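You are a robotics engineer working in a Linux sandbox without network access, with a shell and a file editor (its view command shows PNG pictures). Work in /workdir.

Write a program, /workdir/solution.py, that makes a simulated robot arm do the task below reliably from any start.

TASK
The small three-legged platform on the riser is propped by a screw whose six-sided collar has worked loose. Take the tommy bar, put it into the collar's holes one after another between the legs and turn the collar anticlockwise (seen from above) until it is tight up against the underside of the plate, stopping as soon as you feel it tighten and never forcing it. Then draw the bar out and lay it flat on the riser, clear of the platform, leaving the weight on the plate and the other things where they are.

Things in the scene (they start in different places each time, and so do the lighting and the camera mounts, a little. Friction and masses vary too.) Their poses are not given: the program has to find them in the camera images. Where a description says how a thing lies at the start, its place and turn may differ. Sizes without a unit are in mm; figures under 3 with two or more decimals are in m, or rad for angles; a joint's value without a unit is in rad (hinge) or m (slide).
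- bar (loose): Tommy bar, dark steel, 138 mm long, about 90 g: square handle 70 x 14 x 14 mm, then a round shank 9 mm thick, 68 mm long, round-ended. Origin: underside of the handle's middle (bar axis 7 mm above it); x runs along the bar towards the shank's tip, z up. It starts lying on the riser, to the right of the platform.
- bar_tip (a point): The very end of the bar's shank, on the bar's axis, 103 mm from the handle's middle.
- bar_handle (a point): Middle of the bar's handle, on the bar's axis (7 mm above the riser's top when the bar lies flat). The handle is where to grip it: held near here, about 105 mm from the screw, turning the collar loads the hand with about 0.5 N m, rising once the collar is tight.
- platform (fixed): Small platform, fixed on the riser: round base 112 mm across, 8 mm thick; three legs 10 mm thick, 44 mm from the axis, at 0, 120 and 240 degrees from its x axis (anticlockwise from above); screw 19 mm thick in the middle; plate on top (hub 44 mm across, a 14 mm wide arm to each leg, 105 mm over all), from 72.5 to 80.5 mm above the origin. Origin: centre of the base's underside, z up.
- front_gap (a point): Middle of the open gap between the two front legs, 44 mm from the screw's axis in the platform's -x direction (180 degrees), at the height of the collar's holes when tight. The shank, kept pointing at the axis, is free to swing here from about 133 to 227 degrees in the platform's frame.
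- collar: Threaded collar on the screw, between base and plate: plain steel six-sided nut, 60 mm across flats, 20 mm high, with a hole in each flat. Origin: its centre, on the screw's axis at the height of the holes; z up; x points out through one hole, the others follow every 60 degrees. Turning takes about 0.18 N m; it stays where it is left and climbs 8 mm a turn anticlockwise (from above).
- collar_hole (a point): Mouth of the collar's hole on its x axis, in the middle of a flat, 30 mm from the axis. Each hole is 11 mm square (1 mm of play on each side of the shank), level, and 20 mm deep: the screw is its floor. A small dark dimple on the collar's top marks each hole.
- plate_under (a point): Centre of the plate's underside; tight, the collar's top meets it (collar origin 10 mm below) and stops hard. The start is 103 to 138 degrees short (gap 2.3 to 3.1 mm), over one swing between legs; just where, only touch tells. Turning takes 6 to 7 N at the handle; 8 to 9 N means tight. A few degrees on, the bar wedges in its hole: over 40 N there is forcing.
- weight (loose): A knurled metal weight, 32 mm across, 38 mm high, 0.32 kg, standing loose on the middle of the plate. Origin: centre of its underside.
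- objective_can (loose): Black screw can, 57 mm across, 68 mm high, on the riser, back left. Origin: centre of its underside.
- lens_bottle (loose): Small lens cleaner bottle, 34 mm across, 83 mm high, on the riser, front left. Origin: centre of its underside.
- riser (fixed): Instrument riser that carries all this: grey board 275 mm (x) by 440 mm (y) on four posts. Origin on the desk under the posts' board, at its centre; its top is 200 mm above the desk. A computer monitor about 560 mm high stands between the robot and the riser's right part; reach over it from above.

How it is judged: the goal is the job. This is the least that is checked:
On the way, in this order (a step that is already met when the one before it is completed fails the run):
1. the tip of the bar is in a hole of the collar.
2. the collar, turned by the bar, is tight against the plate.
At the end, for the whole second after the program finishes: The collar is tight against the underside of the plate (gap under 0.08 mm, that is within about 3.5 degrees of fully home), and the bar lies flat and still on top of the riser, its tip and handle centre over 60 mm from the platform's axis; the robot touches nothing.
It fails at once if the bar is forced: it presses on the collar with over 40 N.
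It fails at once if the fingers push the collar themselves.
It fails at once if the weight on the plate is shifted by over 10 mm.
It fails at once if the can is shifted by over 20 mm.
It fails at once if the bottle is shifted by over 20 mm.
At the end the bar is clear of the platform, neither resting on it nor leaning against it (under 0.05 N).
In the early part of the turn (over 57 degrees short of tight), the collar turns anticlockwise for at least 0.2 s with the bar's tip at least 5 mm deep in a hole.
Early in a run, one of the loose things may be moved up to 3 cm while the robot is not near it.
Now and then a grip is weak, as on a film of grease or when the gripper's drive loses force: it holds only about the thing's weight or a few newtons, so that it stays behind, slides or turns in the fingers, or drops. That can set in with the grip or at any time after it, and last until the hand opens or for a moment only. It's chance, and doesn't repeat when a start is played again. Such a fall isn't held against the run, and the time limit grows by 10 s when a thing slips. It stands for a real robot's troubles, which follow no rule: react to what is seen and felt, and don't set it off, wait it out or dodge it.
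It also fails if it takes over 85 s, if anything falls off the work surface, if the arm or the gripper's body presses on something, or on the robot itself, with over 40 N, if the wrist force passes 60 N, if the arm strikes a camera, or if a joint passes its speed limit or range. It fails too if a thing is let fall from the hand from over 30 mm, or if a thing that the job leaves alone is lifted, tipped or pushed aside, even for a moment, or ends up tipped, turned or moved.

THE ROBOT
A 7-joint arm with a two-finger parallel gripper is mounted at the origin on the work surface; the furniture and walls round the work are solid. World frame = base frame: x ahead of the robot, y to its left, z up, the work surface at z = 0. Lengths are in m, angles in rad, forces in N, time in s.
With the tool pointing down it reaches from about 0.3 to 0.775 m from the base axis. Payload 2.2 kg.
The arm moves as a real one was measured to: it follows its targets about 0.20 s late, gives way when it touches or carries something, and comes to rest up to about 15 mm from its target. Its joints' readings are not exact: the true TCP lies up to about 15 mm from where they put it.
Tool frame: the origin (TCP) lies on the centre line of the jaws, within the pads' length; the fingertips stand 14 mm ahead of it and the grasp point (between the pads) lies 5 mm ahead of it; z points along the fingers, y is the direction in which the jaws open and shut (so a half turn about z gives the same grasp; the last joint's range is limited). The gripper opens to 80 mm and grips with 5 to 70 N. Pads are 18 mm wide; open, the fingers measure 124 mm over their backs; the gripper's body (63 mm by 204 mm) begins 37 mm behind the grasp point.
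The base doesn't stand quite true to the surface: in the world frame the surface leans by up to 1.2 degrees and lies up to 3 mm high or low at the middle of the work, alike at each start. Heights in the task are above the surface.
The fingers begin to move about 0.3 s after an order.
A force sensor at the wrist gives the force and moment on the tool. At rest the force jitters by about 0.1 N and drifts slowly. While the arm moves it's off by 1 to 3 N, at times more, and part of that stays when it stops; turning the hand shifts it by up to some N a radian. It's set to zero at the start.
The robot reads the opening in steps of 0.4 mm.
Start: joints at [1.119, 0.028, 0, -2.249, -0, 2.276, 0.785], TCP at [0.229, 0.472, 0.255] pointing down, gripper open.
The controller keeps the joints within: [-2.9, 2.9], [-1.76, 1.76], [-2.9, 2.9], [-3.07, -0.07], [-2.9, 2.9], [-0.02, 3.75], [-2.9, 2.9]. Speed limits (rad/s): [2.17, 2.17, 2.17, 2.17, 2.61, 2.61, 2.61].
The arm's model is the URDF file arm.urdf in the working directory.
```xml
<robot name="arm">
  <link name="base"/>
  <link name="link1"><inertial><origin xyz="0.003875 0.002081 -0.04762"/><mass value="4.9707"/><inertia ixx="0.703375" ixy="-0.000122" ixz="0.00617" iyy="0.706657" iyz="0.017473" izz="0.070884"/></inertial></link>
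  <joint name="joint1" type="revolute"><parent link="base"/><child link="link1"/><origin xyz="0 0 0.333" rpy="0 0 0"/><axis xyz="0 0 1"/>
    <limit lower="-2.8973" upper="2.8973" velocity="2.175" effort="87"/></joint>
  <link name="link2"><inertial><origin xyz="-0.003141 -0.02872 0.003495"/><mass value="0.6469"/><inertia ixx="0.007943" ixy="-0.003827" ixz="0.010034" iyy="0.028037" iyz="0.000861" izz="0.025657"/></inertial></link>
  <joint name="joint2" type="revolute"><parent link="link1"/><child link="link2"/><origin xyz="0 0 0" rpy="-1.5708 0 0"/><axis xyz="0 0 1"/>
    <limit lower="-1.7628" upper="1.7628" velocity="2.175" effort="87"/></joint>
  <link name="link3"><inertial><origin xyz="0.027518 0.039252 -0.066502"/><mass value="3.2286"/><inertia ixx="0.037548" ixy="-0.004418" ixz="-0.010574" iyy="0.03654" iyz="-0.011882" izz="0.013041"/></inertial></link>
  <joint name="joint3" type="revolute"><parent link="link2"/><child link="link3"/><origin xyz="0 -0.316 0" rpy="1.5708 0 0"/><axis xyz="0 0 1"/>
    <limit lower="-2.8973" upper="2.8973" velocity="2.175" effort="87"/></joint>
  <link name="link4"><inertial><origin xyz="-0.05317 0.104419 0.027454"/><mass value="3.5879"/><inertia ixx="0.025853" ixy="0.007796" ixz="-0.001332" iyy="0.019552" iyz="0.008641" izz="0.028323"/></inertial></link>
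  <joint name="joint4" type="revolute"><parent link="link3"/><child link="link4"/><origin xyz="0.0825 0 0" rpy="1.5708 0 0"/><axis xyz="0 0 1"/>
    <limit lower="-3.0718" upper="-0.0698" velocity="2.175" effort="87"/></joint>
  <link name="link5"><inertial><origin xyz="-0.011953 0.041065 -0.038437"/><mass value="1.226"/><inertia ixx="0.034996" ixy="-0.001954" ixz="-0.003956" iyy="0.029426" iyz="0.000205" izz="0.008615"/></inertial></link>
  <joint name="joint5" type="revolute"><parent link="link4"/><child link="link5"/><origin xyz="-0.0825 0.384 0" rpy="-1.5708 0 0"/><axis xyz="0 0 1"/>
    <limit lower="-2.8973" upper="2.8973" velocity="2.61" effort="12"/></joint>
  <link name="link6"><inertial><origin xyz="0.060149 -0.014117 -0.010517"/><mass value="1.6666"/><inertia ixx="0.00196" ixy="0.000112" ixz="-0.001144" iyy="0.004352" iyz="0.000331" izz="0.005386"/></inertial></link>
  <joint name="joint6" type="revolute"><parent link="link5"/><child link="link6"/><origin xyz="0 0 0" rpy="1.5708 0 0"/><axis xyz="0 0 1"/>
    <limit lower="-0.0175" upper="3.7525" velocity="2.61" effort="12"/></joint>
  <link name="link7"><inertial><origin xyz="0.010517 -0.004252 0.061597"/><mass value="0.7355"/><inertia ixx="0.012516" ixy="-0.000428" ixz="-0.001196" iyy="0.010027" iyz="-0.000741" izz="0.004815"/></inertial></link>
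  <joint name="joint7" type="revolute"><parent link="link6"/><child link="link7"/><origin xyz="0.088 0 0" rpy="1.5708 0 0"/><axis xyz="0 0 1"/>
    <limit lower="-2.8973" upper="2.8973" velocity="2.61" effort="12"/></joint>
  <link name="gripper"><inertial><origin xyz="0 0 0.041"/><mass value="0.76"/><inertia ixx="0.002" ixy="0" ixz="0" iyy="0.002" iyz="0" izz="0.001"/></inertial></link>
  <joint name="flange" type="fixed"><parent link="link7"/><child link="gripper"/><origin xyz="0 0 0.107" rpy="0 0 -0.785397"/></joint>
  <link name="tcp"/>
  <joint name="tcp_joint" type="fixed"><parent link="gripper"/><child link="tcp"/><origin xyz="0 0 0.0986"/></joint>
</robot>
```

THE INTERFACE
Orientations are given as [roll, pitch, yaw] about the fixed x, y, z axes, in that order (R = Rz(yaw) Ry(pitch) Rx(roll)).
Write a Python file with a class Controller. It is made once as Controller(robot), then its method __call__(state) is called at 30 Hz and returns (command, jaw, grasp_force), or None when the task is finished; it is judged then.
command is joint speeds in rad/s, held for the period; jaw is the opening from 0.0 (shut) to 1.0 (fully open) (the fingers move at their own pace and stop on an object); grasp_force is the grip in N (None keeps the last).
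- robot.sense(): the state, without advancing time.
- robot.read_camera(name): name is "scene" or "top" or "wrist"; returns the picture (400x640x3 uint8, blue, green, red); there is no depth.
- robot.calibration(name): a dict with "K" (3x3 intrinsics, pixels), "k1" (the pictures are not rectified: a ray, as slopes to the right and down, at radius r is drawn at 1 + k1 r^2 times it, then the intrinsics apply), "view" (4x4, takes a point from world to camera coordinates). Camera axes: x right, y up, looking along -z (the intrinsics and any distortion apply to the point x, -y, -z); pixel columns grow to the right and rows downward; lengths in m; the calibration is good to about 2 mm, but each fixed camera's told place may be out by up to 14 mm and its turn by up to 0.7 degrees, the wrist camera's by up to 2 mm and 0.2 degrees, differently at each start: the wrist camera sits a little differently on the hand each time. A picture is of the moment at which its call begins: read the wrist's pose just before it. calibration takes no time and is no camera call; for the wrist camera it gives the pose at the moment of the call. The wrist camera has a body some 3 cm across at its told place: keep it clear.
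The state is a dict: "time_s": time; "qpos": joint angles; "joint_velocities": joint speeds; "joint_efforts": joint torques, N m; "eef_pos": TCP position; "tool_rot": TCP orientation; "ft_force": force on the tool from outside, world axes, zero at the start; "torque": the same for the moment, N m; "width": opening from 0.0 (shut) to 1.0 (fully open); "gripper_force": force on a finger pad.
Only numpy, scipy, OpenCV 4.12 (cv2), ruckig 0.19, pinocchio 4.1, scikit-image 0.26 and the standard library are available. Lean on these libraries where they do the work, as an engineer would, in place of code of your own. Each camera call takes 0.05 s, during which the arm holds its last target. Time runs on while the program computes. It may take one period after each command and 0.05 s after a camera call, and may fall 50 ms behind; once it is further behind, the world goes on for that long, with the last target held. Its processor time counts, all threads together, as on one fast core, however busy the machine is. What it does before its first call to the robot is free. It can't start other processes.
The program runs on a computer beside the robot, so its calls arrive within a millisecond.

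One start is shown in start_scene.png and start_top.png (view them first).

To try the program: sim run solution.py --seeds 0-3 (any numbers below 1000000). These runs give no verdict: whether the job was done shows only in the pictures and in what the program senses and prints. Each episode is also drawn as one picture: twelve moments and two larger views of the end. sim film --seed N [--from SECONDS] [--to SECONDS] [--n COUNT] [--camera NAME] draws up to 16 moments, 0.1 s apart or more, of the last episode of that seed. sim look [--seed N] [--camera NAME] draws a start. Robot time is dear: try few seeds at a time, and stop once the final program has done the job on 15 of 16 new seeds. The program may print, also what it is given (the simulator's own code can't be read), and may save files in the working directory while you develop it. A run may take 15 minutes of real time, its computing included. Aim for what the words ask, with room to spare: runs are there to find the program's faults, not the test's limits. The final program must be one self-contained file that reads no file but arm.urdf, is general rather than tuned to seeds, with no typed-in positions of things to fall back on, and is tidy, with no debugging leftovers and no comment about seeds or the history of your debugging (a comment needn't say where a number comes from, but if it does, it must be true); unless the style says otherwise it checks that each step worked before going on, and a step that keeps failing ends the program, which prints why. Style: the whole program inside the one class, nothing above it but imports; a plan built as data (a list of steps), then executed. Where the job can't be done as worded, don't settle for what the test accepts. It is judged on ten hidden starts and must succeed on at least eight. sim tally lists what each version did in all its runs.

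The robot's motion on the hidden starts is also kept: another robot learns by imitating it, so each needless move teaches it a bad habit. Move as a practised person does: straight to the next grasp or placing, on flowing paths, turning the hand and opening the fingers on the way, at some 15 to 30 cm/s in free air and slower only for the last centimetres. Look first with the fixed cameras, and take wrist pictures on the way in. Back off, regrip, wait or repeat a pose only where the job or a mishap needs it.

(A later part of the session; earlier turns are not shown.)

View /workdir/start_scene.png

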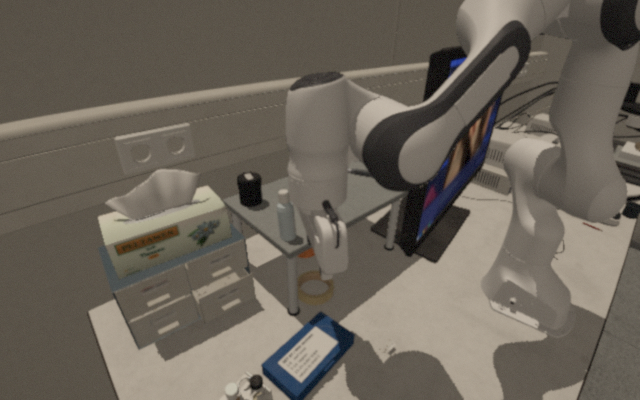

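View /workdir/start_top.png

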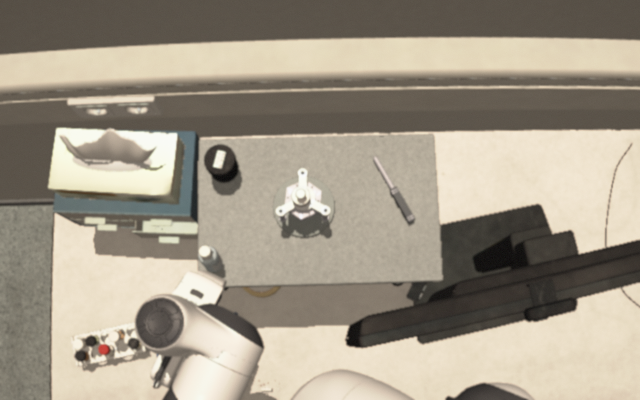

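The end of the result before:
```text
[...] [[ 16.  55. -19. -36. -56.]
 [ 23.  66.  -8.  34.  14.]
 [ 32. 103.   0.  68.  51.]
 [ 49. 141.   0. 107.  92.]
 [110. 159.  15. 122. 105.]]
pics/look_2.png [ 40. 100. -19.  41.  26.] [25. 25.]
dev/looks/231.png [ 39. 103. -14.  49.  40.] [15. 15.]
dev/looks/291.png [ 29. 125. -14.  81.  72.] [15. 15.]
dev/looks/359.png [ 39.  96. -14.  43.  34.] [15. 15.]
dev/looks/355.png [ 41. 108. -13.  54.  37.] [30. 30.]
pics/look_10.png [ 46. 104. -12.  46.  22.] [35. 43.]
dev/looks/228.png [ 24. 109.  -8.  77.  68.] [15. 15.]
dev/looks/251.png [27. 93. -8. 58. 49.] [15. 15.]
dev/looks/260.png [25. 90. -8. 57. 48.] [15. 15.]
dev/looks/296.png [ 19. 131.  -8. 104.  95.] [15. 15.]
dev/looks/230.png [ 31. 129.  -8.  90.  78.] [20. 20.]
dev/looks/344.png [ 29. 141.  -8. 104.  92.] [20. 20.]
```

```bash
cd /workdir && cat > dev/e68.py <<'E'
from dev.ed import Ed
e=Ed()
e.rep("GRIP_FORCE, LIGHT_GRIP = 70.0, 5.0","GRIP_FORCE, FIRM_GRIP, LIGHT_GRIP = 70.0, 56.0, 5.0")
e.rep('> 0.5 * self.GRIP_FORCE','> self.FIRM_GRIP')
e.rep('< 0.8 * self.GRIP_FORCE','< self.FIRM_GRIP')
e.rep('< 0.5 * self.GRIP_FORCE','< self.FIRM_GRIP')
e.between("    def _tilt","    def _solve",'''    def _leaning(self, lean, heading):
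        """The roll that a lean gives at this heading."""
        u = np.clip((heading - self.lean_from) / np.radians(45), 0, 1)
        return u * u * (3 - 2 * u) * lean

    def _pose(self, c):
        """The TCP's pose for the coordinates c."""
        turn = pin.rpy.rpyToMatrix(-c["roll"] - self._leaning(c["lean"], c["heading"]), -c["pitch"], c["heading"])
        mouth = c["aim"] - self.MOUTH_RADIUS * self._ahead(c["heading"])
        return pin.SE3(turn, mouth + turn[:, 0] * (self.MOUTH_RADIUS - c["back"])) * self._held(c["hold"]).inverse()

''')
e.rep("(self._tilt(self.lean, pace[-1] - trail) - self._tilt(self.lean, heading))[0]","self._leaning(self.lean, pace[-1] - trail) - self._leaning(self.lean, heading)")
e.rep("self._tilt(self.lean, self.hole)[0]","self._leaning(self.lean, self.hole)")
e.rep("(15, 26, 35, 44), (-25, -10)","(15, 26, 35), (-25, -10)")
e.rep('''        """How far short of the axis the tip stays in a hole: the more the bar is raked, the sooner it would bind."""''',
      '''        """How far short of the axis the tip stays in a hole: the more the bar is raked, the sooner it would bind."""''')
e.rep('''the bar is raked: its handle is raised.
''','''the bar is raked: its handle is raised,
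        which takes it over the can and the bottle and tips the wrist away from the monitor.
''')
e.save()
E
python -m dev.e68; awk 'length>120' solution.py; python -m dev.a63 | cut -c1-190; cat > dev/a82.py <<'E'
import pickle,time,numpy as np,importlib
for m in ('dev.v26','solution'):
  C=importlib.import_module(m).Controller;T=[];G=[]
  for f,cal,bar,loose,mon,duct in pickle.load(open('dev/starts2.pkl','rb')):
    c=C(None);c.cal=cal.copy();c.loose=loose;c.bar=bar
    c.cal[15:17]=.5*(np.array([.213,.211])-mon[0])+.5*np.array([.599-duct,.211-mon[0][1]])
    c.monitor=np.array([.213,.211])-c.axis[:2],np.array([np.sin(.11),-np.cos(.11)]);c.duct=.599-c.axis[0]
    t=time.process_time();c.goal,op=c._choose_place(c.bar);t1=time.process_time()
    try:c._choose_swing()
    except Exception: pass
    T.append((t1-t,time.process_time()-t1))
  print(m,(1e3*np.percentile(T,[50,90,100],axis=0)).round().tolist())
E
python -m dev.a82
```

```text
dev/looks/338.png the can, the bottle or the monitor leaves no room to swing the bar from hole to hole -0.0030429368274310555 {'can': array([-122.,   46.]), 'bottle': array([-104.,  -55.])}
275 [489. 356.] yaw -6 bar [ -36. -275.] 25 grip 88 open 40 mon 17 hand 46 | lean,first,last [ 22.   0.   0.   0. -48.  33.] room 4.0 (mon 124.9) can [-119.  -31.] bottle [-126.   52.] laymo
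335 [466. 314.] yaw -1 bar [ -11. -247.] 30 grip 88 open 40 mon 11 hand 48 | lean,first,last [ 18. -18.  18. -20. -23.  38.] room 4.1 (mon 32.8) can [75. 87.] bottle [-114.   75.] laymon 11
242 [471. 320.] yaw -4 bar [ -17. -219.] 25 grip 88 open 40 mon 27 hand 45 | lean,first,last [ 13. -18.  18. -20. -26.  35.] room 5.0 (mon 30.7) can [56. 91.] bottle [-90.  90.] laymon 27
264 [440. 313.] yaw -10 bar [   0. -258.] 15 grip 88 open 70 mon 13 hand 57 | lean,first,last [  7. -18.  18. -20. -31.  30.] room 5.2 (mon 5.4) can [ 87. 109.] bottle [-58.  89.] laymon 13
209 [437. 319.] yaw -11 bar [  25. -181.] 30 grip 88 open 40 mon 44 hand 36 | lean,first,last [ 22. -18.  18. -20. -33.  28.] room 5.5 (mon 19.9) can [108.  81.] bottle [-84.  88.] laymon 44
_19 [451. 350.] yaw -6 bar [  19. -206.] 30 grip 88 open 40 mon 45 hand 33 | lean,first,last [  7. -18.  18. -20. -28.  33.] room 5.9 (mon 37.7) can [75. 75.] bottle [-111.  104.] laymon 45
232 [486. 325.] yaw -3 bar [ -69. -248.] 30 grip 88 open 40 mon 22 hand 86 | lean,first,last [ 22. -18.  18. -20. -25.  36.] room 6.5 (mon 61.8) can [48. 95.] bottle [-92.  78.] laymon 22
268 [504. 312.] yaw 3 bar [ -85. -177.] 15 grip 88 open 40 mon 47 hand 46 | lean,first,last [ 22.   0.   0.   0. -39.  43.] room 6.9 (mon 104.5) can [-102.   58.] bottle [-137.  126.] laymon
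222 [458. 334.] yaw 12 bar [ -13. -209.] 30 grip 88 open 40 mon 41 hand 48 | lean,first,last [ 18. -18.  18. -20. -10.  51.] room 7.7 (mon 44.8) can [64. 87.] bottle [-122.   59.] laymon 41
319 [502. 357.] yaw -2 bar [ -43. -236.] 10 grip 88 open 40 mon 34 hand 34 | lean,first,last [ 18.   0.  15. -25. -44.  17.] room 8.1 (mon 129.4) can [-93. -76.] bottle [-147.   84.] laymon 
234 [449. 342.] yaw -1 bar [ -18. -221.] 35 grip 88 open 40 mon 41 hand 66 | lean,first,last [ 22. -18.  18. -20. -22.  39.] room 8.9 (mon 42.0) can [79. 86.] bottle [-118.   72.] laymon 41
342 [489. 320.] yaw -5 bar [ -47. -162.] 30 grip 88 open 40 mon 56 hand 27 | lean,first,last [ 18.   0.   0.   0. -47.  35.] room 9.0 (mon 102.3) can [ 44. 100.] bottle [-149.   88.] laymon 
345 [492. 319.] yaw -4 bar [ -79. -214.] 30 grip 88 open 40 mon 36 hand 84 | lean,first,last [ 18. -18.  18. -20. -26.  36.] room 9.1 (mon 56.6) can [-64. 101.] bottle [-135.   88.] laymon 3
229 [499. 365.] yaw -1 bar [ -48. -249.] 45 grip 88 open 40 mon 37 hand 38 | lean,first,last [ 22.   0.   0.   0. -43.  39.] room 9.2 (mon 125.7) can [ -32. -103.] bottle [-147.   29.] laymo
_35 [450. 222.] yaw 13 bar [ -30. -127.] 15 grip 88 open 51 mon 28 hand 13 | lean,first,last [ 13.   0.   0.   0. -29.  52.] room 9.7 (mon 9.7) can [ 80. 150.] bottle [-117.  187.] laymon 28
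_20 [462. 314.] yaw 5 bar [ -13. -213.] 20 grip 88 open 40 mon 27 hand 48 | lean,first,last [  7. -18.  18. -20. -17.  44.] room 9.9 (mon 14.5) can [ 61. 102.] bottle [-112.   90.] laymon 27
301 [475. 238.] yaw 14 bar [ -10. -157.] 40 grip 88 open 40 mon 17 hand 17 | lean,first,last [  7.   0.   0.   0. -28.  54.] room 10.1 (mon 10.1) can [ 22. 163.] bottle [-122.  184.] laymon 
294 [488. 319.] yaw -1 bar [ -24. -178.] 20 grip 88 open 40 mon 43 hand 21 | lean,first,last [ 18.   0.   0.   0. -23.  39.] room 12.3 (mon 100.7) can [ 35. 110.] bottle [-146.   87.] laymon
350 [472. 222.] yaw 7 bar [ -32. -109.] 10 grip 104 open 51 mon 34 hand 11 | lean,first,last [ 13.   0.   0.   0. -35.  46.] room 15.3 (mon 15.5) can [ 50. 197.] bottle [-133.  200.] laymon 
329 [488. 201.] yaw 11 bar [ -33. -123.] 20 grip 88 open 47 mon 15 hand 8 | lean,first,last [  7.   0.   0.   0. -31.  50.] room 16.7 (mon 17.0) can [ 18. 172.] bottle [-151.  209.] laymon 1
276 [457. 232.] yaw 10 bar [ -29. -132.] 30 grip 88 open 43 mon 31 hand 12 | lean,first,last [ 13.   0.   0.   0. -32.  50.] room 18.5 (mon 18.8) can [ 65. 193.] bottle [-84. 188.] laymon 31
220 [499. 202.] yaw 14 bar [ -74. -136.] 25 grip 88 open 40 mon 14 hand 26 | lean,first,last [  7.   0.   0.   0. -28.  53.] room 27.9 (mon 27.8) can [ 30. 224.] bottle [-148.  221.] laymon 
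Counter({' [  0.   0.  26. ': 83, ' [  0.   0.   0. ': 39, ' [  0.   0.  15. ': 32, ' [  0.   0.  35. ': 18, ' [  0. -18.  18. ': 5, ' [  7. -18.  18. ': 3, ' [ 13.   0.   0. ': 3, ' [ 22. -
dev.v26 [[1.0, 73.0], [3.0, 93.0], [15.0, 127.0]]
solution [[1.0, 70.0], [3.0, 115.0], [17.0, 190.0]]
```

```bash
cd /workdir && cat > dev/a83.py <<'E'
import pickle,time,numpy as np,importlib
np.set_printoptions(precision=0,suppress=True,linewidth=220)
from solution import Controller as C
def path(c,end):
    r=[]
    for t in np.arange(0,end,.1):
        P=c._pose(c._course(t));c._monitor_room(P);T=P*c._held(c.goal['hold']);F,L=c._balls()
        bar=[[-.103,0,0],[-.034,0,0]],[[.035,.007,.007],[.034,.0045,.0045]]
        r.append((c._monitor_room(P),c._hand_room(P,.014,L),c._box_room(T,*bar,L),c._hand_room(P,.014,F),c._box_room(T,*bar,F[-2:])))
    c.strokes=[];return 1e3*np.min(r,0)
R=[]
for f,cal,bar,loose,mon,duct in pickle.load(open('dev/starts2.pkl','rb')):
    c=C(None);c.cal=cal.copy();c.loose=loose;c.bar=bar;c.state=dict(time_s=0.)
    c.cal[15:17]=.5*(np.array([.213,.211])-mon[0])+.5*np.array([.599-duct,.211-mon[0][1]])
    c.monitor=np.array([.213,.211])-c.axis[:2],np.array([np.sin(.11),-np.cos(.11)]);c.duct=.599-c.axis[0]
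    gr,op=c._choose_place(c.bar);c.goal=dict(gr)
    try:c._choose_swing()
    except Exception: continue
    if not c.rake and c.lean<.55: continue
    o=[]
    for h in np.linspace(c.first_heading,c.first_heading+1.04,4):
        c.goal=dict(gr);c._move(.55,aim=c.goal['aim']-[max(.014-c._duct_room(c.goal),0),0,0]);c._move(1,aim=c._raised(c.goal['aim']));e=c._transfer(.45,**c._at_hole(h,.02,c.CARRY_HEIGHT))
        c._move(.55,e-.5,**c._at_hole(h,.04,c.CARRY_HEIGHT));e=c._move(1.25,e-.5,aim=c.axis+[0,0,.06]);a=path(c,e)
        pl,_=c._choose_place(c.bar,gr['hold']);c._move(.8,aim=c._raised(c.goal['aim']));w=c._transfer(.45,**{**pl,'aim':c._raised(pl['aim'])})-.6;b=path(c,c._move(1.45,w,**pl));o.append(np.r_[a,b])
    print(f[-7:-4],np.degrees([c.rake,c.roll,c.lean]),np.min(o,0))
E
python -m dev.a83
```

```text
_19 [  7. -18.  18.] [34.  4. 13. 20.  9. 27.  4. 13. 20. 16.]
_20 [  7. -18.  18.] [15. 14. 25. 20. 12. 12. 14. 25. 20. 17.]
_21 [ 0.  0. 35.] [11. 19. 17.  7. 10. 11. 19. 17.  7. 15.]
_30 [ 0.  0. 35.] [12. 20. 88. 14. 10. 10. 20. 88. 14. 12.]
_35 [13.  0.  0.] [10. 56. 81. 13.  7. 10. 56. 81. 13. 16.]
_37 [ 0.  0. 35.] [12. 12. 34. 26. 11. 10. 12. 34. 26. 19.]
206 [ 0.  0. 35.] [17. 17. 35.  7.  9. 15. 17. 35.  7. 10.]
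208 [ 0.  0. 35.] [11. 19. 68.  7.  6. -1. 19. 68.  7. 10.]
209 [ 22. -18.  18.] [21.  9.  5.  7.  4. 19.  9.  5.  7. 13.]
210 [ 0.  0. 35.] [ 4. 12. 32. 11.  7. -5. 12. 32. 10.  9.]
212 [ 0.  0. 35.] [20. 17. 53. 15. 10. 14. 17. 53. 15. 16.]
219 [ 0.  0. 35.] [17. 25. 66. 26. 11. 19. 25. 66. 26. 19.]
220 [7. 0. 0.] [ 12.  75. 111.  20.  10.  11.  75. 111.  20.  20.]
221 [ 0.  0. 35.] [21. 20. 82. 10. 10. 16. 20. 82. 10. 17.]
222 [ 18. -18.  18.] [39.  8. 11. 10. 10. 38.  8. 11. 10. 19.]
226 [ 0.  0. 35.] [12. 34. 71. 26. 12. 10. 34. 71. 26. 20.]
229 [22.  0.  0.] [35. 13. 11.  7.  7. 34. 13. 11.  7. 18.]
232 [ 22. -18.  18.] [20. 10.  7.  7. 10. 19. 10.  7.  7. 18.]
234 [ 22. -18.  18.] [39. 13.  9.  7.  9. 38. 12.  9.  7. 18.]
242 [ 13. -18.  18.] [24.  4. 14. 15.  9. 23.  4. 14. 15. 19.]
244 [ 0.  0. 35.] [13. 20. 55. 13. 10. 12. 20. 55. 13. 15.]
253 [ 0.  0. 35.] [12. 25. 68. 27. 10.  5. 25. 68. 26. 14.]
264 [  7. -18.  18.] [ 4. 12. 20. 20.  9.  2. 12. 20. 20. 12.]
268 [22.  0.  0.] [45. 21. 10.  7.  9. 45. 21. 10.  7. 19.]
269 [ 0.  0. 35.] [ 12.  22. 104.  14.   8.   2.  22. 104.  12.  13.]
274 [ 0.  0. 35.] [13. 19. 75. 27. 11. 11. 19. 75. 26. 17.]
275 [22.  0.  0.] [15.  8.  5.  7.  5. 14.  8.  4.  7. 16.]
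276 [13.  0.  0.] [19. 48. 89. 12.  7. 19. 48. 89. 12. 16.]
294 [18.  0.  0.] [41. 18. 11. 10.  7. 40. 18. 11. 10. 18.]
301 [7. 0. 0.] [10. 42. 81. 17.  9. 10. 42. 81. 17. 15.]
318 [ 0.  0. 35.] [11. 19. 15. 11.  9. 11. 19. 15. 11. 14.]
319 [18.  0. 15.] [31. 17.  9. 10.  6. 30. 17.  9. 10. 17.]
323 [ 0.  0. 35.] [14. 19. 64.  9.  9. 13. 19. 64.  9. 11.]
329 [7. 0. 0.] [12. 51. 92.  8.  8. 11. 51. 92.  8. 16.]
335 [ 18. -18.  18.] [ 9.  6.  3. 10. 10.  8.  6.  3. 10. 19.]
342 [18.  0.  0.] [54. 21.  9. 10.  6. 53. 21.  9. 10. 15.]
345 [ 18. -18.  18.] [34. 15.  9. 10. 11. 33. 15.  9. 10. 19.]
350 [13.  0.  0.] [16. 65. 74. 11.  6. 16. 65. 74. 11. 14.]
353 [ 0.  0. 35.] [10. 19. 88. 24. 10.  9. 19. 88. 24. 13.]
359 [ 0.  0. 35.] [13. 37. 81.  8. 11. 11. 37. 81.  8. 17.]
```

```bash
cd /workdir && cat > dev/a84.py <<'E'
exec(open('dev/a83.py').read().split('R=[]')[0])
for f,cal,bar,loose,mon,duct in pickle.load(open('dev/starts2.pkl','rb')):
    if f[-7:-4] not in('208','210','269'): continue
    c=C(None);c.cal=cal.copy();c.loose=loose;c.bar=bar;c.state=dict(time_s=0.)
    c.cal[15:17]=.5*(np.array([.213,.211])-mon[0])+.5*np.array([.599-duct,.211-mon[0][1]])
    c.monitor=np.array([.213,.211])-c.axis[:2],np.array([np.sin(.11),-np.cos(.11)]);c.duct=.599-c.axis[0]
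    gr,op=c._choose_place(c.bar);c.goal=dict(gr);c._choose_swing();print(f,c.axis*1e3,np.degrees([c.lean_from,c.first_heading,c.last_heading]))
    for h in np.linspace(c.first_heading,c.first_heading+1.04,4):
        c.goal={**gr,**c._at_hole(h,.04)}
        pl,_=c._choose_place(c.bar,gr['hold']);c._move(.8,aim=c._raised(c.goal['aim']));w=c._transfer(.45,**{**pl,'aim':c._raised(pl['aim'])})-.6;bow=c.strokes[1][1][0];e=c._move(1.45,w,**pl)
        print('%.0f bow %.0f T %.1f'%(np.degrees(h),bow*1e3,w+.6),1e3*np.array([(c._monitor_room(P:=c._pose(c._course(t))),c._monitor_room(P))[1] for t in np.arange(0,e,.12)]));c.strokes=[]
E
python -m dev.a84
```

```text
dev/looks/208.png [460. 237. 200.] [-25. -39.  22.]
-39 bow 12 T 2.4 [52. 52. 52. 52. 52. 51. 47. 43. 32. 16. 18. 25. 28. 37. 53. 43. 35. 31. 29. 29. 30. 30. 31. 32. 32. 32. 32.]
-19 bow 12 T 2.1 [24. 24. 24. 24. 24. 26. 28. 25. 25. 23. 18. 24. 45. 44. 35. 30. 29. 29. 30. 31. 32. 32. 32. 32. 32.]
1 bow 36 T 1.9 [37. 37. 37. 37. 37. 41. 50. 40. 27. 21. 39. 53. 39. 32. 29. 29. 30. 31. 31. 32. 32. 32. 32.]
21 bow 48 T 1.8 [21. 21. 21. 21. 21. 25. 19.  1.  6. 34. 54. 40. 32. 29. 29. 30. 31. 31. 32. 32. 32. 32.]
dev/looks/210.png [449. 256. 200.] [-25. -36.  25.]
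-36 bow 12 T 2.4 [52. 52. 52. 52. 52. 51. 45. 36. 31. 25. 23. 24. 21. 25. 43. 52. 44. 39. 37. 37. 37. 38. 39. 39. 40. 40. 40. 40.]
-16 bow 12 T 2.1 [10. 10. 10. 10. 10. 11. 16. 30. 39. 31. 15. 11. 33. 53. 44. 39. 37. 37. 38. 39. 39. 40. 40. 40. 40.]
4 bow 48 T 1.9 [20. 20. 20. 20. 20. 24. 41. 52. 32. 20. 35. 61. 47. 39. 36. 36. 37. 38. 39. 39. 40. 40. 40. 40.]
24 bow 48 T 1.8 [ 7.  7.  7.  7.  7. 10. 23.  4. -7. 17. 52. 49. 40. 37. 36. 37. 38. 39. 39. 40. 40. 40. 40.]
dev/looks/269.png [445. 254. 200.] [-25. -31.  32.]
-31 bow 0 T 2.2 [40. 40. 40. 40. 40. 39. 36. 35. 23. 19. 21. 17. 15. 29. 46. 44. 38. 36. 35. 36. 37. 37. 38. 38. 38. 38.]
-11 bow 12 T 1.9 [32. 32. 32. 32. 32. 34. 43. 44. 38. 25. 15. 30. 50. 43. 37. 35. 36. 37. 37. 38. 38. 38. 38. 38.]
8 bow 36 T 1.8 [46. 46. 46. 46. 46. 50. 63. 47. 27. 21. 39. 55. 43. 37. 35. 36. 36. 37. 38. 38. 38. 38. 38.]
28 bow 48 T 1.7 [24. 24. 24. 24. 24. 28. 18.  3.  9. 36. 56. 44. 37. 35. 36. 37. 37. 38. 38. 38. 38. 38.]
```

```bash
cd /workdir && diff dev/v26.py solution.py | grep '^>' | cut -c3-; python -m pyflakes solution.py 2>/dev/null; cp solution.py dev/v29.py; sim run solution.py --seeds 4000-4003
```

```text
        roll, pitch          the hand's turn to the left about the bar, and the tip's rise about the hole's mouth
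    HOLE_DEPTH, HOLE_PLAY, SHANK_HALF = 0.020, 0.001, 0.0045
    SIZES = {"can": (0.0285, 0.068), "bottle": (0.017, 0.083)}  # radius and height
    BOTTLE_CAP = 0.103  # where the cameras see it, higher than it is to the touch
    GRIP_FORCE, FIRM_GRIP, LIGHT_GRIP = 70.0, 56.0, 5.0
        self.rake = self.roll = self.lean = self.lean_from = 0.0
    def _leaning(self, lean, heading):
        """The roll that a lean gives at this heading."""
        return u * u * (3 - 2 * u) * lean
        """The TCP's pose for the coordinates c."""
        turn = pin.rpy.rpyToMatrix(-c["roll"] - self._leaning(c["lean"], c["heading"]), -c["pitch"], c["heading"])
        mouth = c["aim"] - self.MOUTH_RADIUS * self._ahead(c["heading"])
        return pin.SE3(turn, mouth + turn[:, 0] * (self.MOUTH_RADIUS - c["back"])) * self._held(c["hold"]).inverse()
        if not watched or self.state["gripper_force"] > self.FIRM_GRIP:
        loose = []
        for name, place in self.loose.items():
            radius, height = self.SIZES[name]
            rim = [(radius - 0.001) * self._ahead(angle) for angle in np.radians(range(0, 360, 10))]
            core = np.linspace(0.02, height - radius - 0.002, 3)
            loose += [[*(self.axis + [*place, height - 0.002] + point), 0.003] for point in rim]
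            loose += [[*(self.axis + [*place, z]), radius + 0.002] for z in core]
    def _box_room(frame, middles, halves, balls):
        """The least gap between the balls and boxes that are square to frame."""
        inside = np.abs(((balls[:, :3] - frame.translation) @ frame.rotation)[:, None] - middles) - halves
    def _hand_room(self, pose, opening, balls):
        """The least gap between the balls and the gripper's body, its fingers, their tips and the wrist camera."""
        middles = [[0, 0, -0.077], [0, 0, -0.016], [0, 0, 0.007], [0.076, -0.009, -0.078]]
        halves = [[0.0315, 0.102, 0.045], [0.011, opening / 2 + 0.022, 0.016], [0.01, opening / 2 + 0.013, 0.007],
                  [0.016, 0.016, 0.016]]
        return self._box_room(pose, middles, halves, balls)

        return dict(aim=point, heading=heading, back=-hold[0], hold=hold, lean=0.0, roll=0.0, pitch=0.0)
    @property
    def tip_in(self):
        """How far short of the axis the tip stays in a hole: the more the bar is raked, the sooner it would bind."""
        steepest = self.rake + np.radians(3)
        slack = self.SHANK_HALF + 2 * self.HOLE_PLAY - self.SHANK_HALF / np.cos(steepest)
        return max(self.MOUTH_RADIUS - self.SHANK_HALF - slack / np.sin(steepest), self.TIP_IN)

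        """Coordinates that line the bar up with the hole at heading."""
        return dict(aim=aim, heading=heading, back=back, lean=self.lean, roll=self.roll, pitch=-self.rake)
        stages = [(heading, back) for back in np.linspace(self.TIP_OUT, self.tip_in, 3)]
        poses = [self._pose({**self.goal, **self._at_hole(*stage)})
                 for stage in (*stages, (heading + self.HOLE_LAG, self.tip_in))]
        handle = [[-self.HANDLE_TO_TIP, 0, 0]], [[0.035, self.BAR_HALF, self.BAR_HALF]]
        rooms = [self._box_room(pose * self._held(self.goal["hold"]), *handle, balls) for pose in poses]
        rooms += [self._hand_room(pose, 2 * self.BAR_HALF, balls) for pose in poses]
        return min(*rooms, self._monitor_room(poses[0]), self._monitor_room(poses[-1]))
        Where room is short, the hand is rolled to the right, and at last the bar is raked: its handle is raised,
        which takes it over the can and the bottle and tips the wrist away from the monitor.
        balls, choices = self._balls()[1], []
        plain = [(0, 0, 0), *itertools.product([0], (15, 26, 35), (-25, -10)), (0, 15, 3), (0, 26, 3)]
        gentle = [(0, 0, 0), (0, 15, -25), (-18, 18, -20)]
        for rake, tilts, enough in ((0, plain, 0.008), (0, rolled, 0.005), (7, gentle, 0.005), (13, gentle, 0.005),
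                                    (18, gentle, 0.004), (22, gentle, -0.002)):
            for tilt in np.radians([(rake, *tilt) for tilt in tilts]):
                self.rake, self.roll, self.lean, self.lean_from = tilt
            self.rake, self.roll, self.lean, self.lean_from = tilt
        while self.state["gripper_force"] < self.FIRM_GRIP or self.width > 0.017:
        if self.state["gripper_force"] < self.FIRM_GRIP:
        level = np.linalg.norm(tip.rotation[:2, 0])
        return (self.MOUTH_RADIUS - (self.axis - tip.translation)[:2] @ tip.rotation[:2, 0] / level) / level
        end, depth = self._move(1.1, back=self.tip_in), self.MOUTH_RADIUS - self.tip_in
        while self.now < end or (self._depth() < 0.82 * depth and self.now < end + 0.5):
        if self._depth() < 0.7 * depth:
            roll = self.roll + self._leaning(self.lean, pace[-1] - trail) - self._leaning(self.lean, heading)
        self._move(0.3, heading=self.hole + 0.02 - max(ease, 0), aim=np.r_[self.axis[:2], self.goal["aim"][2]])
        aim = mouth + self.MOUTH_RADIUS * self._ahead(self.hole + askew)
        roll = self.roll + self._leaning(self.lean, self.hole) + rolled
        return dict(aim=aim, heading=self.hole + askew, back=back, lean=0.0, roll=roll, pitch=pitch)
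        """Pushes the slipping bar home and lowers its handle, held lightly, until the hole bears it.

        A raked bar has no room to hang, so it is drawn out, as is one that is no longer well in the hole.
        """
        if self._depth() + slid > 0.004 and not self.rake:
        if self._depth() + slid < 0.01 or self.rake:
        yield from self._until(self._move(0.9, **self._at_hole(self.hole, self.tip_in), **self._latest()))
            return "lost" if self.rake else "left in the hole"
seed 4000: ran (30.03 s, 0.08 s of it while the program computed)
  peaks (forces smoothed over 0.04 s; joint_speed as a share of its limit): {'wrist_N': 10.08, 'joint_speed': 0.76}
  printed:
    Done: the collar is tight after 128 degrees and the bar is laid down.
seed 4001: ran (30.15 s, 0.18 s of it while the program computed)
  peaks (forces smoothed over 0.04 s; joint_speed as a share of its limit): {'wrist_N': 10.61, 'joint_speed': 0.75}
  printed:
    Done: the collar is tight after 117 degrees and the bar is laid down.
seed 4002: ran (40.41 s, 0.06 s of it while the program computed)
  peaks (forces smoothed over 0.04 s; joint_speed as a share of its limit): {'wrist_N': 11.19, 'joint_speed': 0.76}
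  printed:
    carry: the fingers have lost their hold on the handle; recovering.
    lay_down: the bar has left the fingers; recovering.
    turn: the grip has gone weak; recovering.
    Done: the collar is tight after 130 degrees and the bar is laid down.
seed 4003: ran (30.9 s, 0.08 s of it while the program computed)
  peaks (forces smoothed over 0.04 s; joint_speed as a share of its limit): {'wrist_N': 9.4, 'joint_speed': 0.66}
  printed:
    Done: the collar is tight after 121 degrees and the bar is laid down.
seed 4000 drawn, picture: /workdir/pics/film_80_4000.png
seed 4001 drawn, picture: /workdir/pics/film_80_4001.png
seed 4002 drawn, picture: /workdir/pics/film_80_4002.png
seed 4003 drawn, picture: /workdir/pics/film_80_4003.png
4 run
```

```bash
cd /workdir && sim tally | tail -1; sim run solution.py --seeds 4004-4009 | grep -v drawn; sim tally | tail -1
```

View /workdir/pics/film_80_4002.png

```text
version 29, solution.py as it stands: 4 runs, on seeds 4000-4003; peak wrist force 11 N, highest fall 0 mm, largest shift of a thing to be left alone 0 mm
seed 4004: ran (29.61 s, 0.19 s of it while the program computed)
  peaks (forces smoothed over 0.04 s; joint_speed as a share of its limit): {'wrist_N': 10.4, 'joint_speed': 0.75}
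  printed:
    Done: the collar is tight after 121 degrees and the bar is laid down.
seed 4005: ran (34.53 s, 0.09 s of it while the program computed)
  peaks (forces smoothed over 0.04 s; joint_speed as a share of its limit): {'wrist_N': 10.08, 'joint_speed': 0.76}
  printed:
    set_out: the wrist camera has not made out the platform and the collar; recovering.
    Done: the collar is tight after 126 degrees and the bar is laid down.
seed 4006: ran (30.46 s, 0.06 s of it while the program computed)
  peaks (forces smoothed over 0.04 s; joint_speed as a share of its limit): {'wrist_N': 10.78, 'joint_speed': 0.68}
  printed:
    Done: the collar is tight after 127 degrees and the bar is laid down.
seed 4007: ran (41.12 s, 0.08 s of it while the program computed)
  peaks (forces smoothed over 0.04 s; joint_speed as a share of its limit): {'wrist_N': 10.3, 'joint_speed': 0.67}
  printed:
    carry: the bar has moved in the fingers; recovering.
    carry: the grip has gone weak; recovering.
    Done: the collar is tight after 129 degrees and the bar is laid down.
seed 4008: ran (32.4 s, 0.1 s of it while the program computed)
  peaks (forces smoothed over 0.04 s; joint_speed as a share of its limit): {'wrist_N': 10.04, 'joint_speed': 0.67}
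  printed:
    Done: the collar is tight after 134 degrees and the bar is laid down.
seed 4009: ran (26.57 s, 0.07 s of it while the program computed)
  peaks (forces smoothed over 0.04 s; joint_speed as a share of its limit): {'wrist_N': 10.17, 'joint_speed': 0.72}
  printed:
    Done: the collar is tight after 114 degrees and the bar is laid down.
6 run
version 29, solution.py as it stands: 10 runs, on seeds 4000-4009; peak wrist force 11 N, highest fall 0 mm, largest shift of a thing to be left alone 0 mm
```

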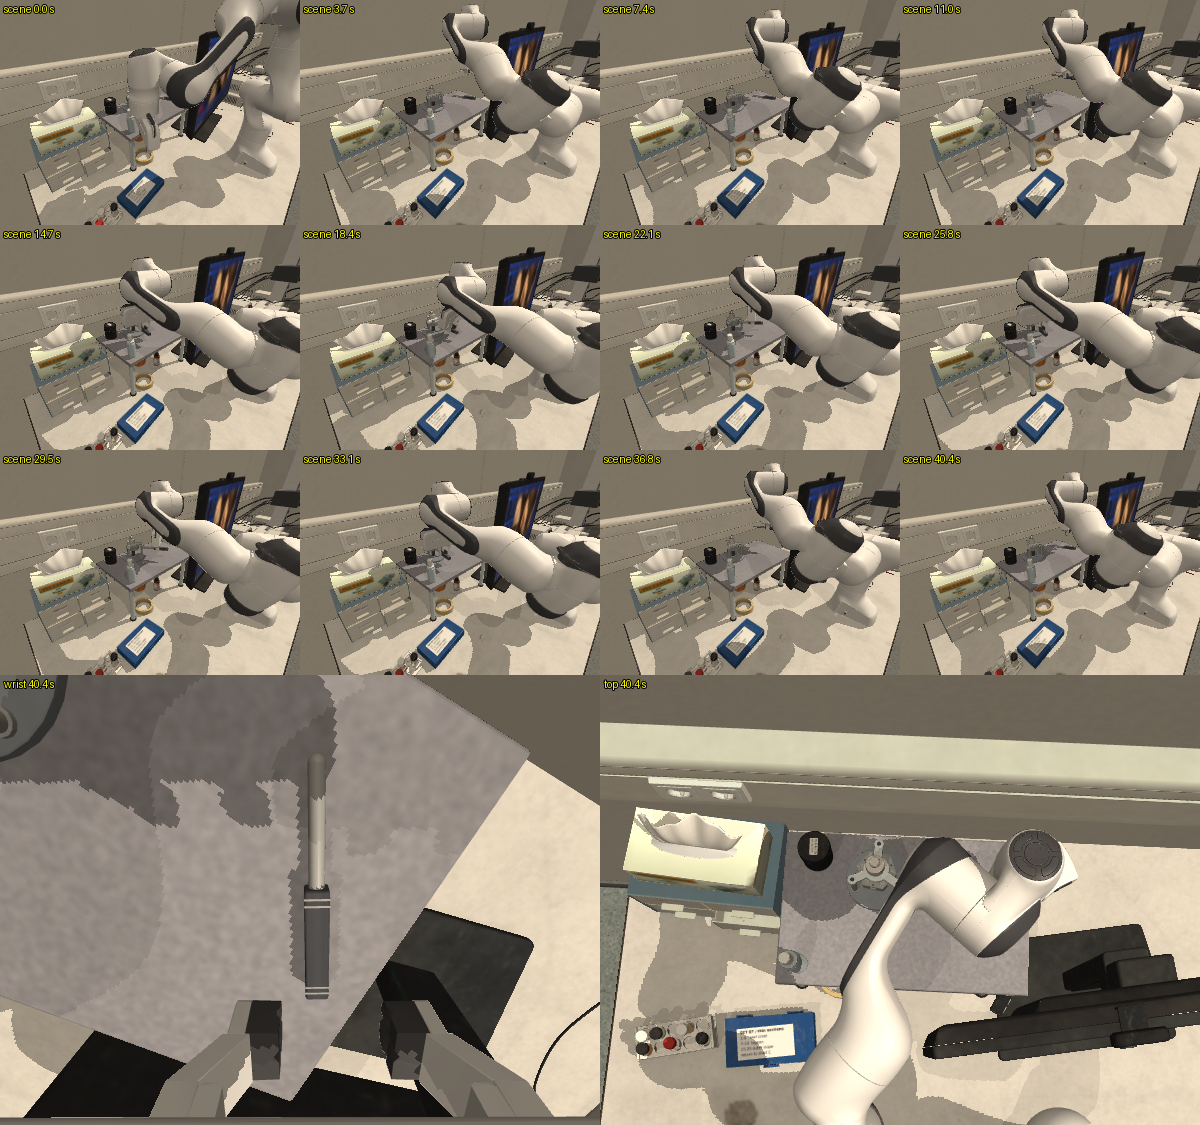

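```bash
cd /workdir && sim run solution.py --seeds 4010-4015 | grep -v drawn; sim tally | tail -1; python - <<'E'
import cv2,glob,numpy as np
I=[]
for s in range(4000,4016):
    im=cv2.resize(cv2.imread(sorted(glob.glob('pics/film_*_%d.png'%s))[-1])[675:],None,fx=.5,fy=.5,interpolation=cv2.INTER_AREA);cv2.putText(im,str(s),(5,215),0,.7,(0,0,255),2);I.append(im)
I+=[I[0]*0]*2
cv2.imwrite('dev/w.png',np.vstack([np.hstack(I[i:i+3]) for i in range(0,18,3)]))
E
```

View /workdir/dev/w.png

```text
seed 4010: ran (29.98 s, 0.08 s of it while the program computed)
  peaks (forces smoothed over 0.04 s; joint_speed as a share of its limit): {'wrist_N': 10.02, 'joint_speed': 0.68}
  printed:
    Done: the collar is tight after 111 degrees and the bar is laid down.
seed 4011: ran (36.63 s, 0.08 s of it while the program computed)
  peaks (forces smoothed over 0.04 s; joint_speed as a share of its limit): {'wrist_N': 10.35, 'joint_speed': 0.78}
  printed:
    carry: the bar has moved in the fingers; recovering.
    Done: the collar is tight after 129 degrees and the bar is laid down.
seed 4012: ran (30.27 s, 0.07 s of it while the program computed)
  peaks (forces smoothed over 0.04 s; joint_speed as a share of its limit): {'wrist_N': 10.4, 'joint_speed': 0.66}
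  printed:
    Done: the collar is tight after 111 degrees and the bar is laid down.
seed 4013: ran (30.83 s, 0.08 s of it while the program computed)
  peaks (forces smoothed over 0.04 s; joint_speed as a share of its limit): {'wrist_N': 10.53, 'joint_speed': 0.72}
  printed:
    Done: the collar is tight after 136 degrees and the bar is laid down.
seed 4014: ran (30.03 s, 0.07 s of it while the program computed)
  peaks (forces smoothed over 0.04 s; joint_speed as a share of its limit): {'wrist_N': 9.85, 'joint_speed': 0.69}
  printed:
    Done: the collar is tight after 129 degrees and the bar is laid down.
seed 4015: ran (30.46 s, 0.06 s of it while the program computed)
  peaks (forces smoothed over 0.04 s; joint_speed as a share of its limit): {'wrist_N': 10.01, 'joint_speed': 0.67}
  printed:
    Done: the collar is tight after 130 degrees and the bar is laid down.
6 run
version 29, solution.py as it stands: 16 runs, on seeds 4000-4015; peak wrist force 11 N, highest fall 0 mm, largest shift of a thing to be left alone 0 mm
```

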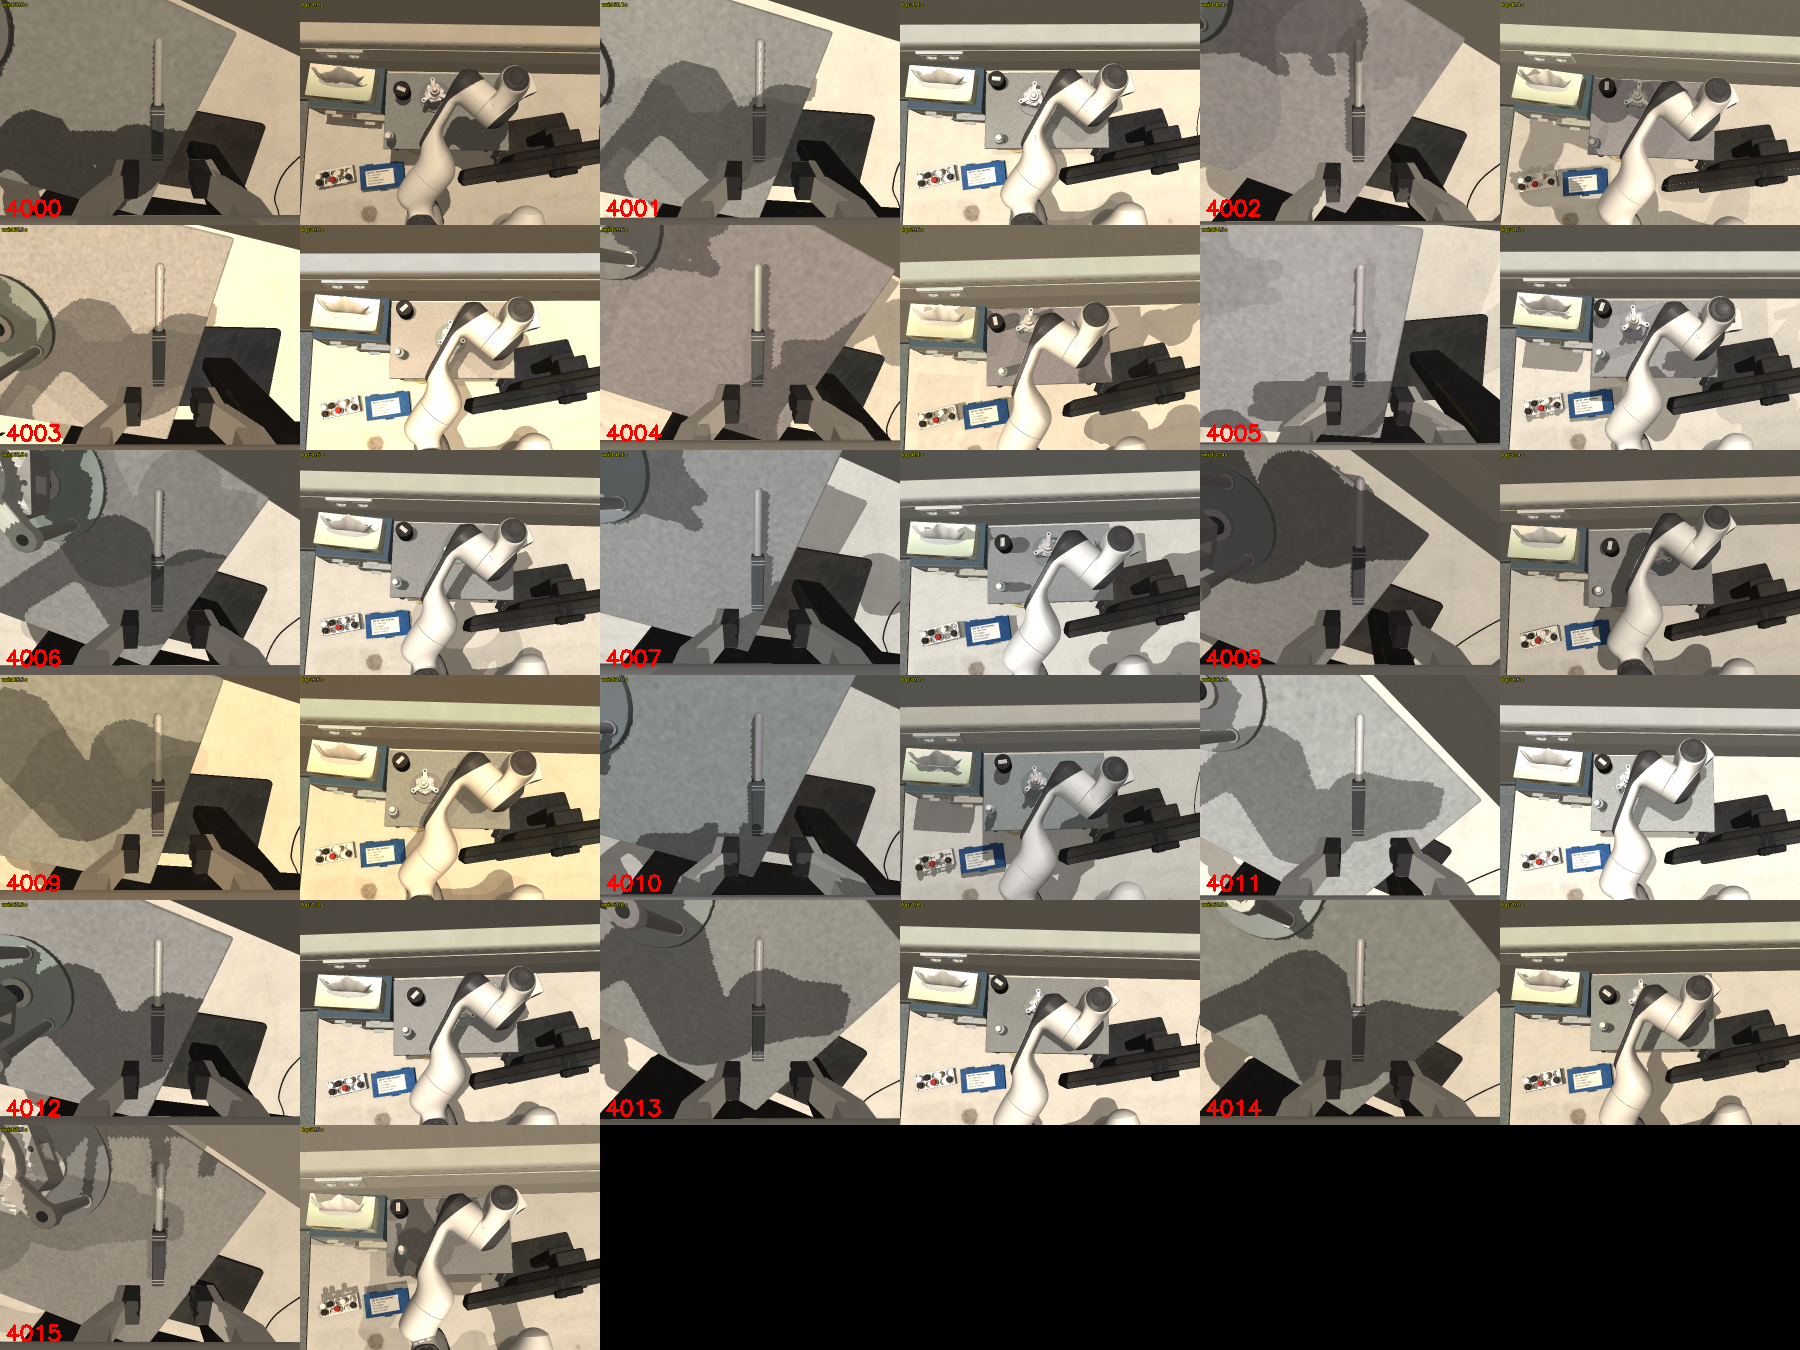

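```bash
cd /workdir && cmp solution.py dev/v29.py && awk 'length>120' solution.py; grep -n "#" solution.py | grep -v -- "-----"; grep -n "print(\|open(\|seed" solution.py; grep -n "^[a-zA-Z]" solution.py
```

```text
38:    # The things (m, rad); heights are above the riser's top.
48:    SIZES = {"can": (0.0285, 0.068), "bottle": (0.017, 0.083)}  # radius and height
49:    BOTTLE_CAP = 0.103  # where the cameras see it, higher than it is to the touch
51:    DUCT_TOP, DUCT_DEPTH = 0.27, 0.057  # the cable duct that juts out from the wall behind the riser
53:    # How the job is done.
60:    SAG = np.radians(11.5)  # of the bar when it hangs in a hole
61:    SWING = np.radians([-42, 44.5])  # of the bar, about the middle of the gap between the legs
62:    HOLE_LAG = np.radians(5)  # by which the hole trails the bar that pushes it
65:    # The arm.
71:    HAND_MOMENT = np.array([0.11, 0.03, 1.78])  # its weight times its centre's place from the sensor
77:    # The calibration: joint offsets, the riser's lean, the wrist camera's misplacement, the platform's place and
78:    # turn, and the time by which a blurred picture trails the joint readings.
80:    ARM_ERRORS = np.array([0, 0.002, 0.007, -0.007, 0.029, -0.0125, 0.0085, 0.0126, -0.0136])  # first guess
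695:        # Tilts in degrees: roll, lean, and the heading from which the lean sets in.
882:            # Friction bears a part of the grip: the bar is caught a little askew, and settles if the grip is eased.
1030:            # The lean follows a calmed heading; if it followed every correction, the arm would shake.
1093:        print(f"Done: the collar is tight after {np.degrees(self.turned):.0f} degrees and the bar is laid down.")
1283:                print(f"{step.__name__.strip('_')}: {mishap};", "giving up." if hopeless else "recovering.")
1:import itertools
2:from collections import Counter, deque, namedtuple
4:import cv2
5:import numpy as np
6:import pinocchio as pin
7:from scipy.linalg import block_diag
8:from scipy.optimize import approx_fprime, least_squares
9:from scipy.stats import siegelslopes
12:class Controller:
```

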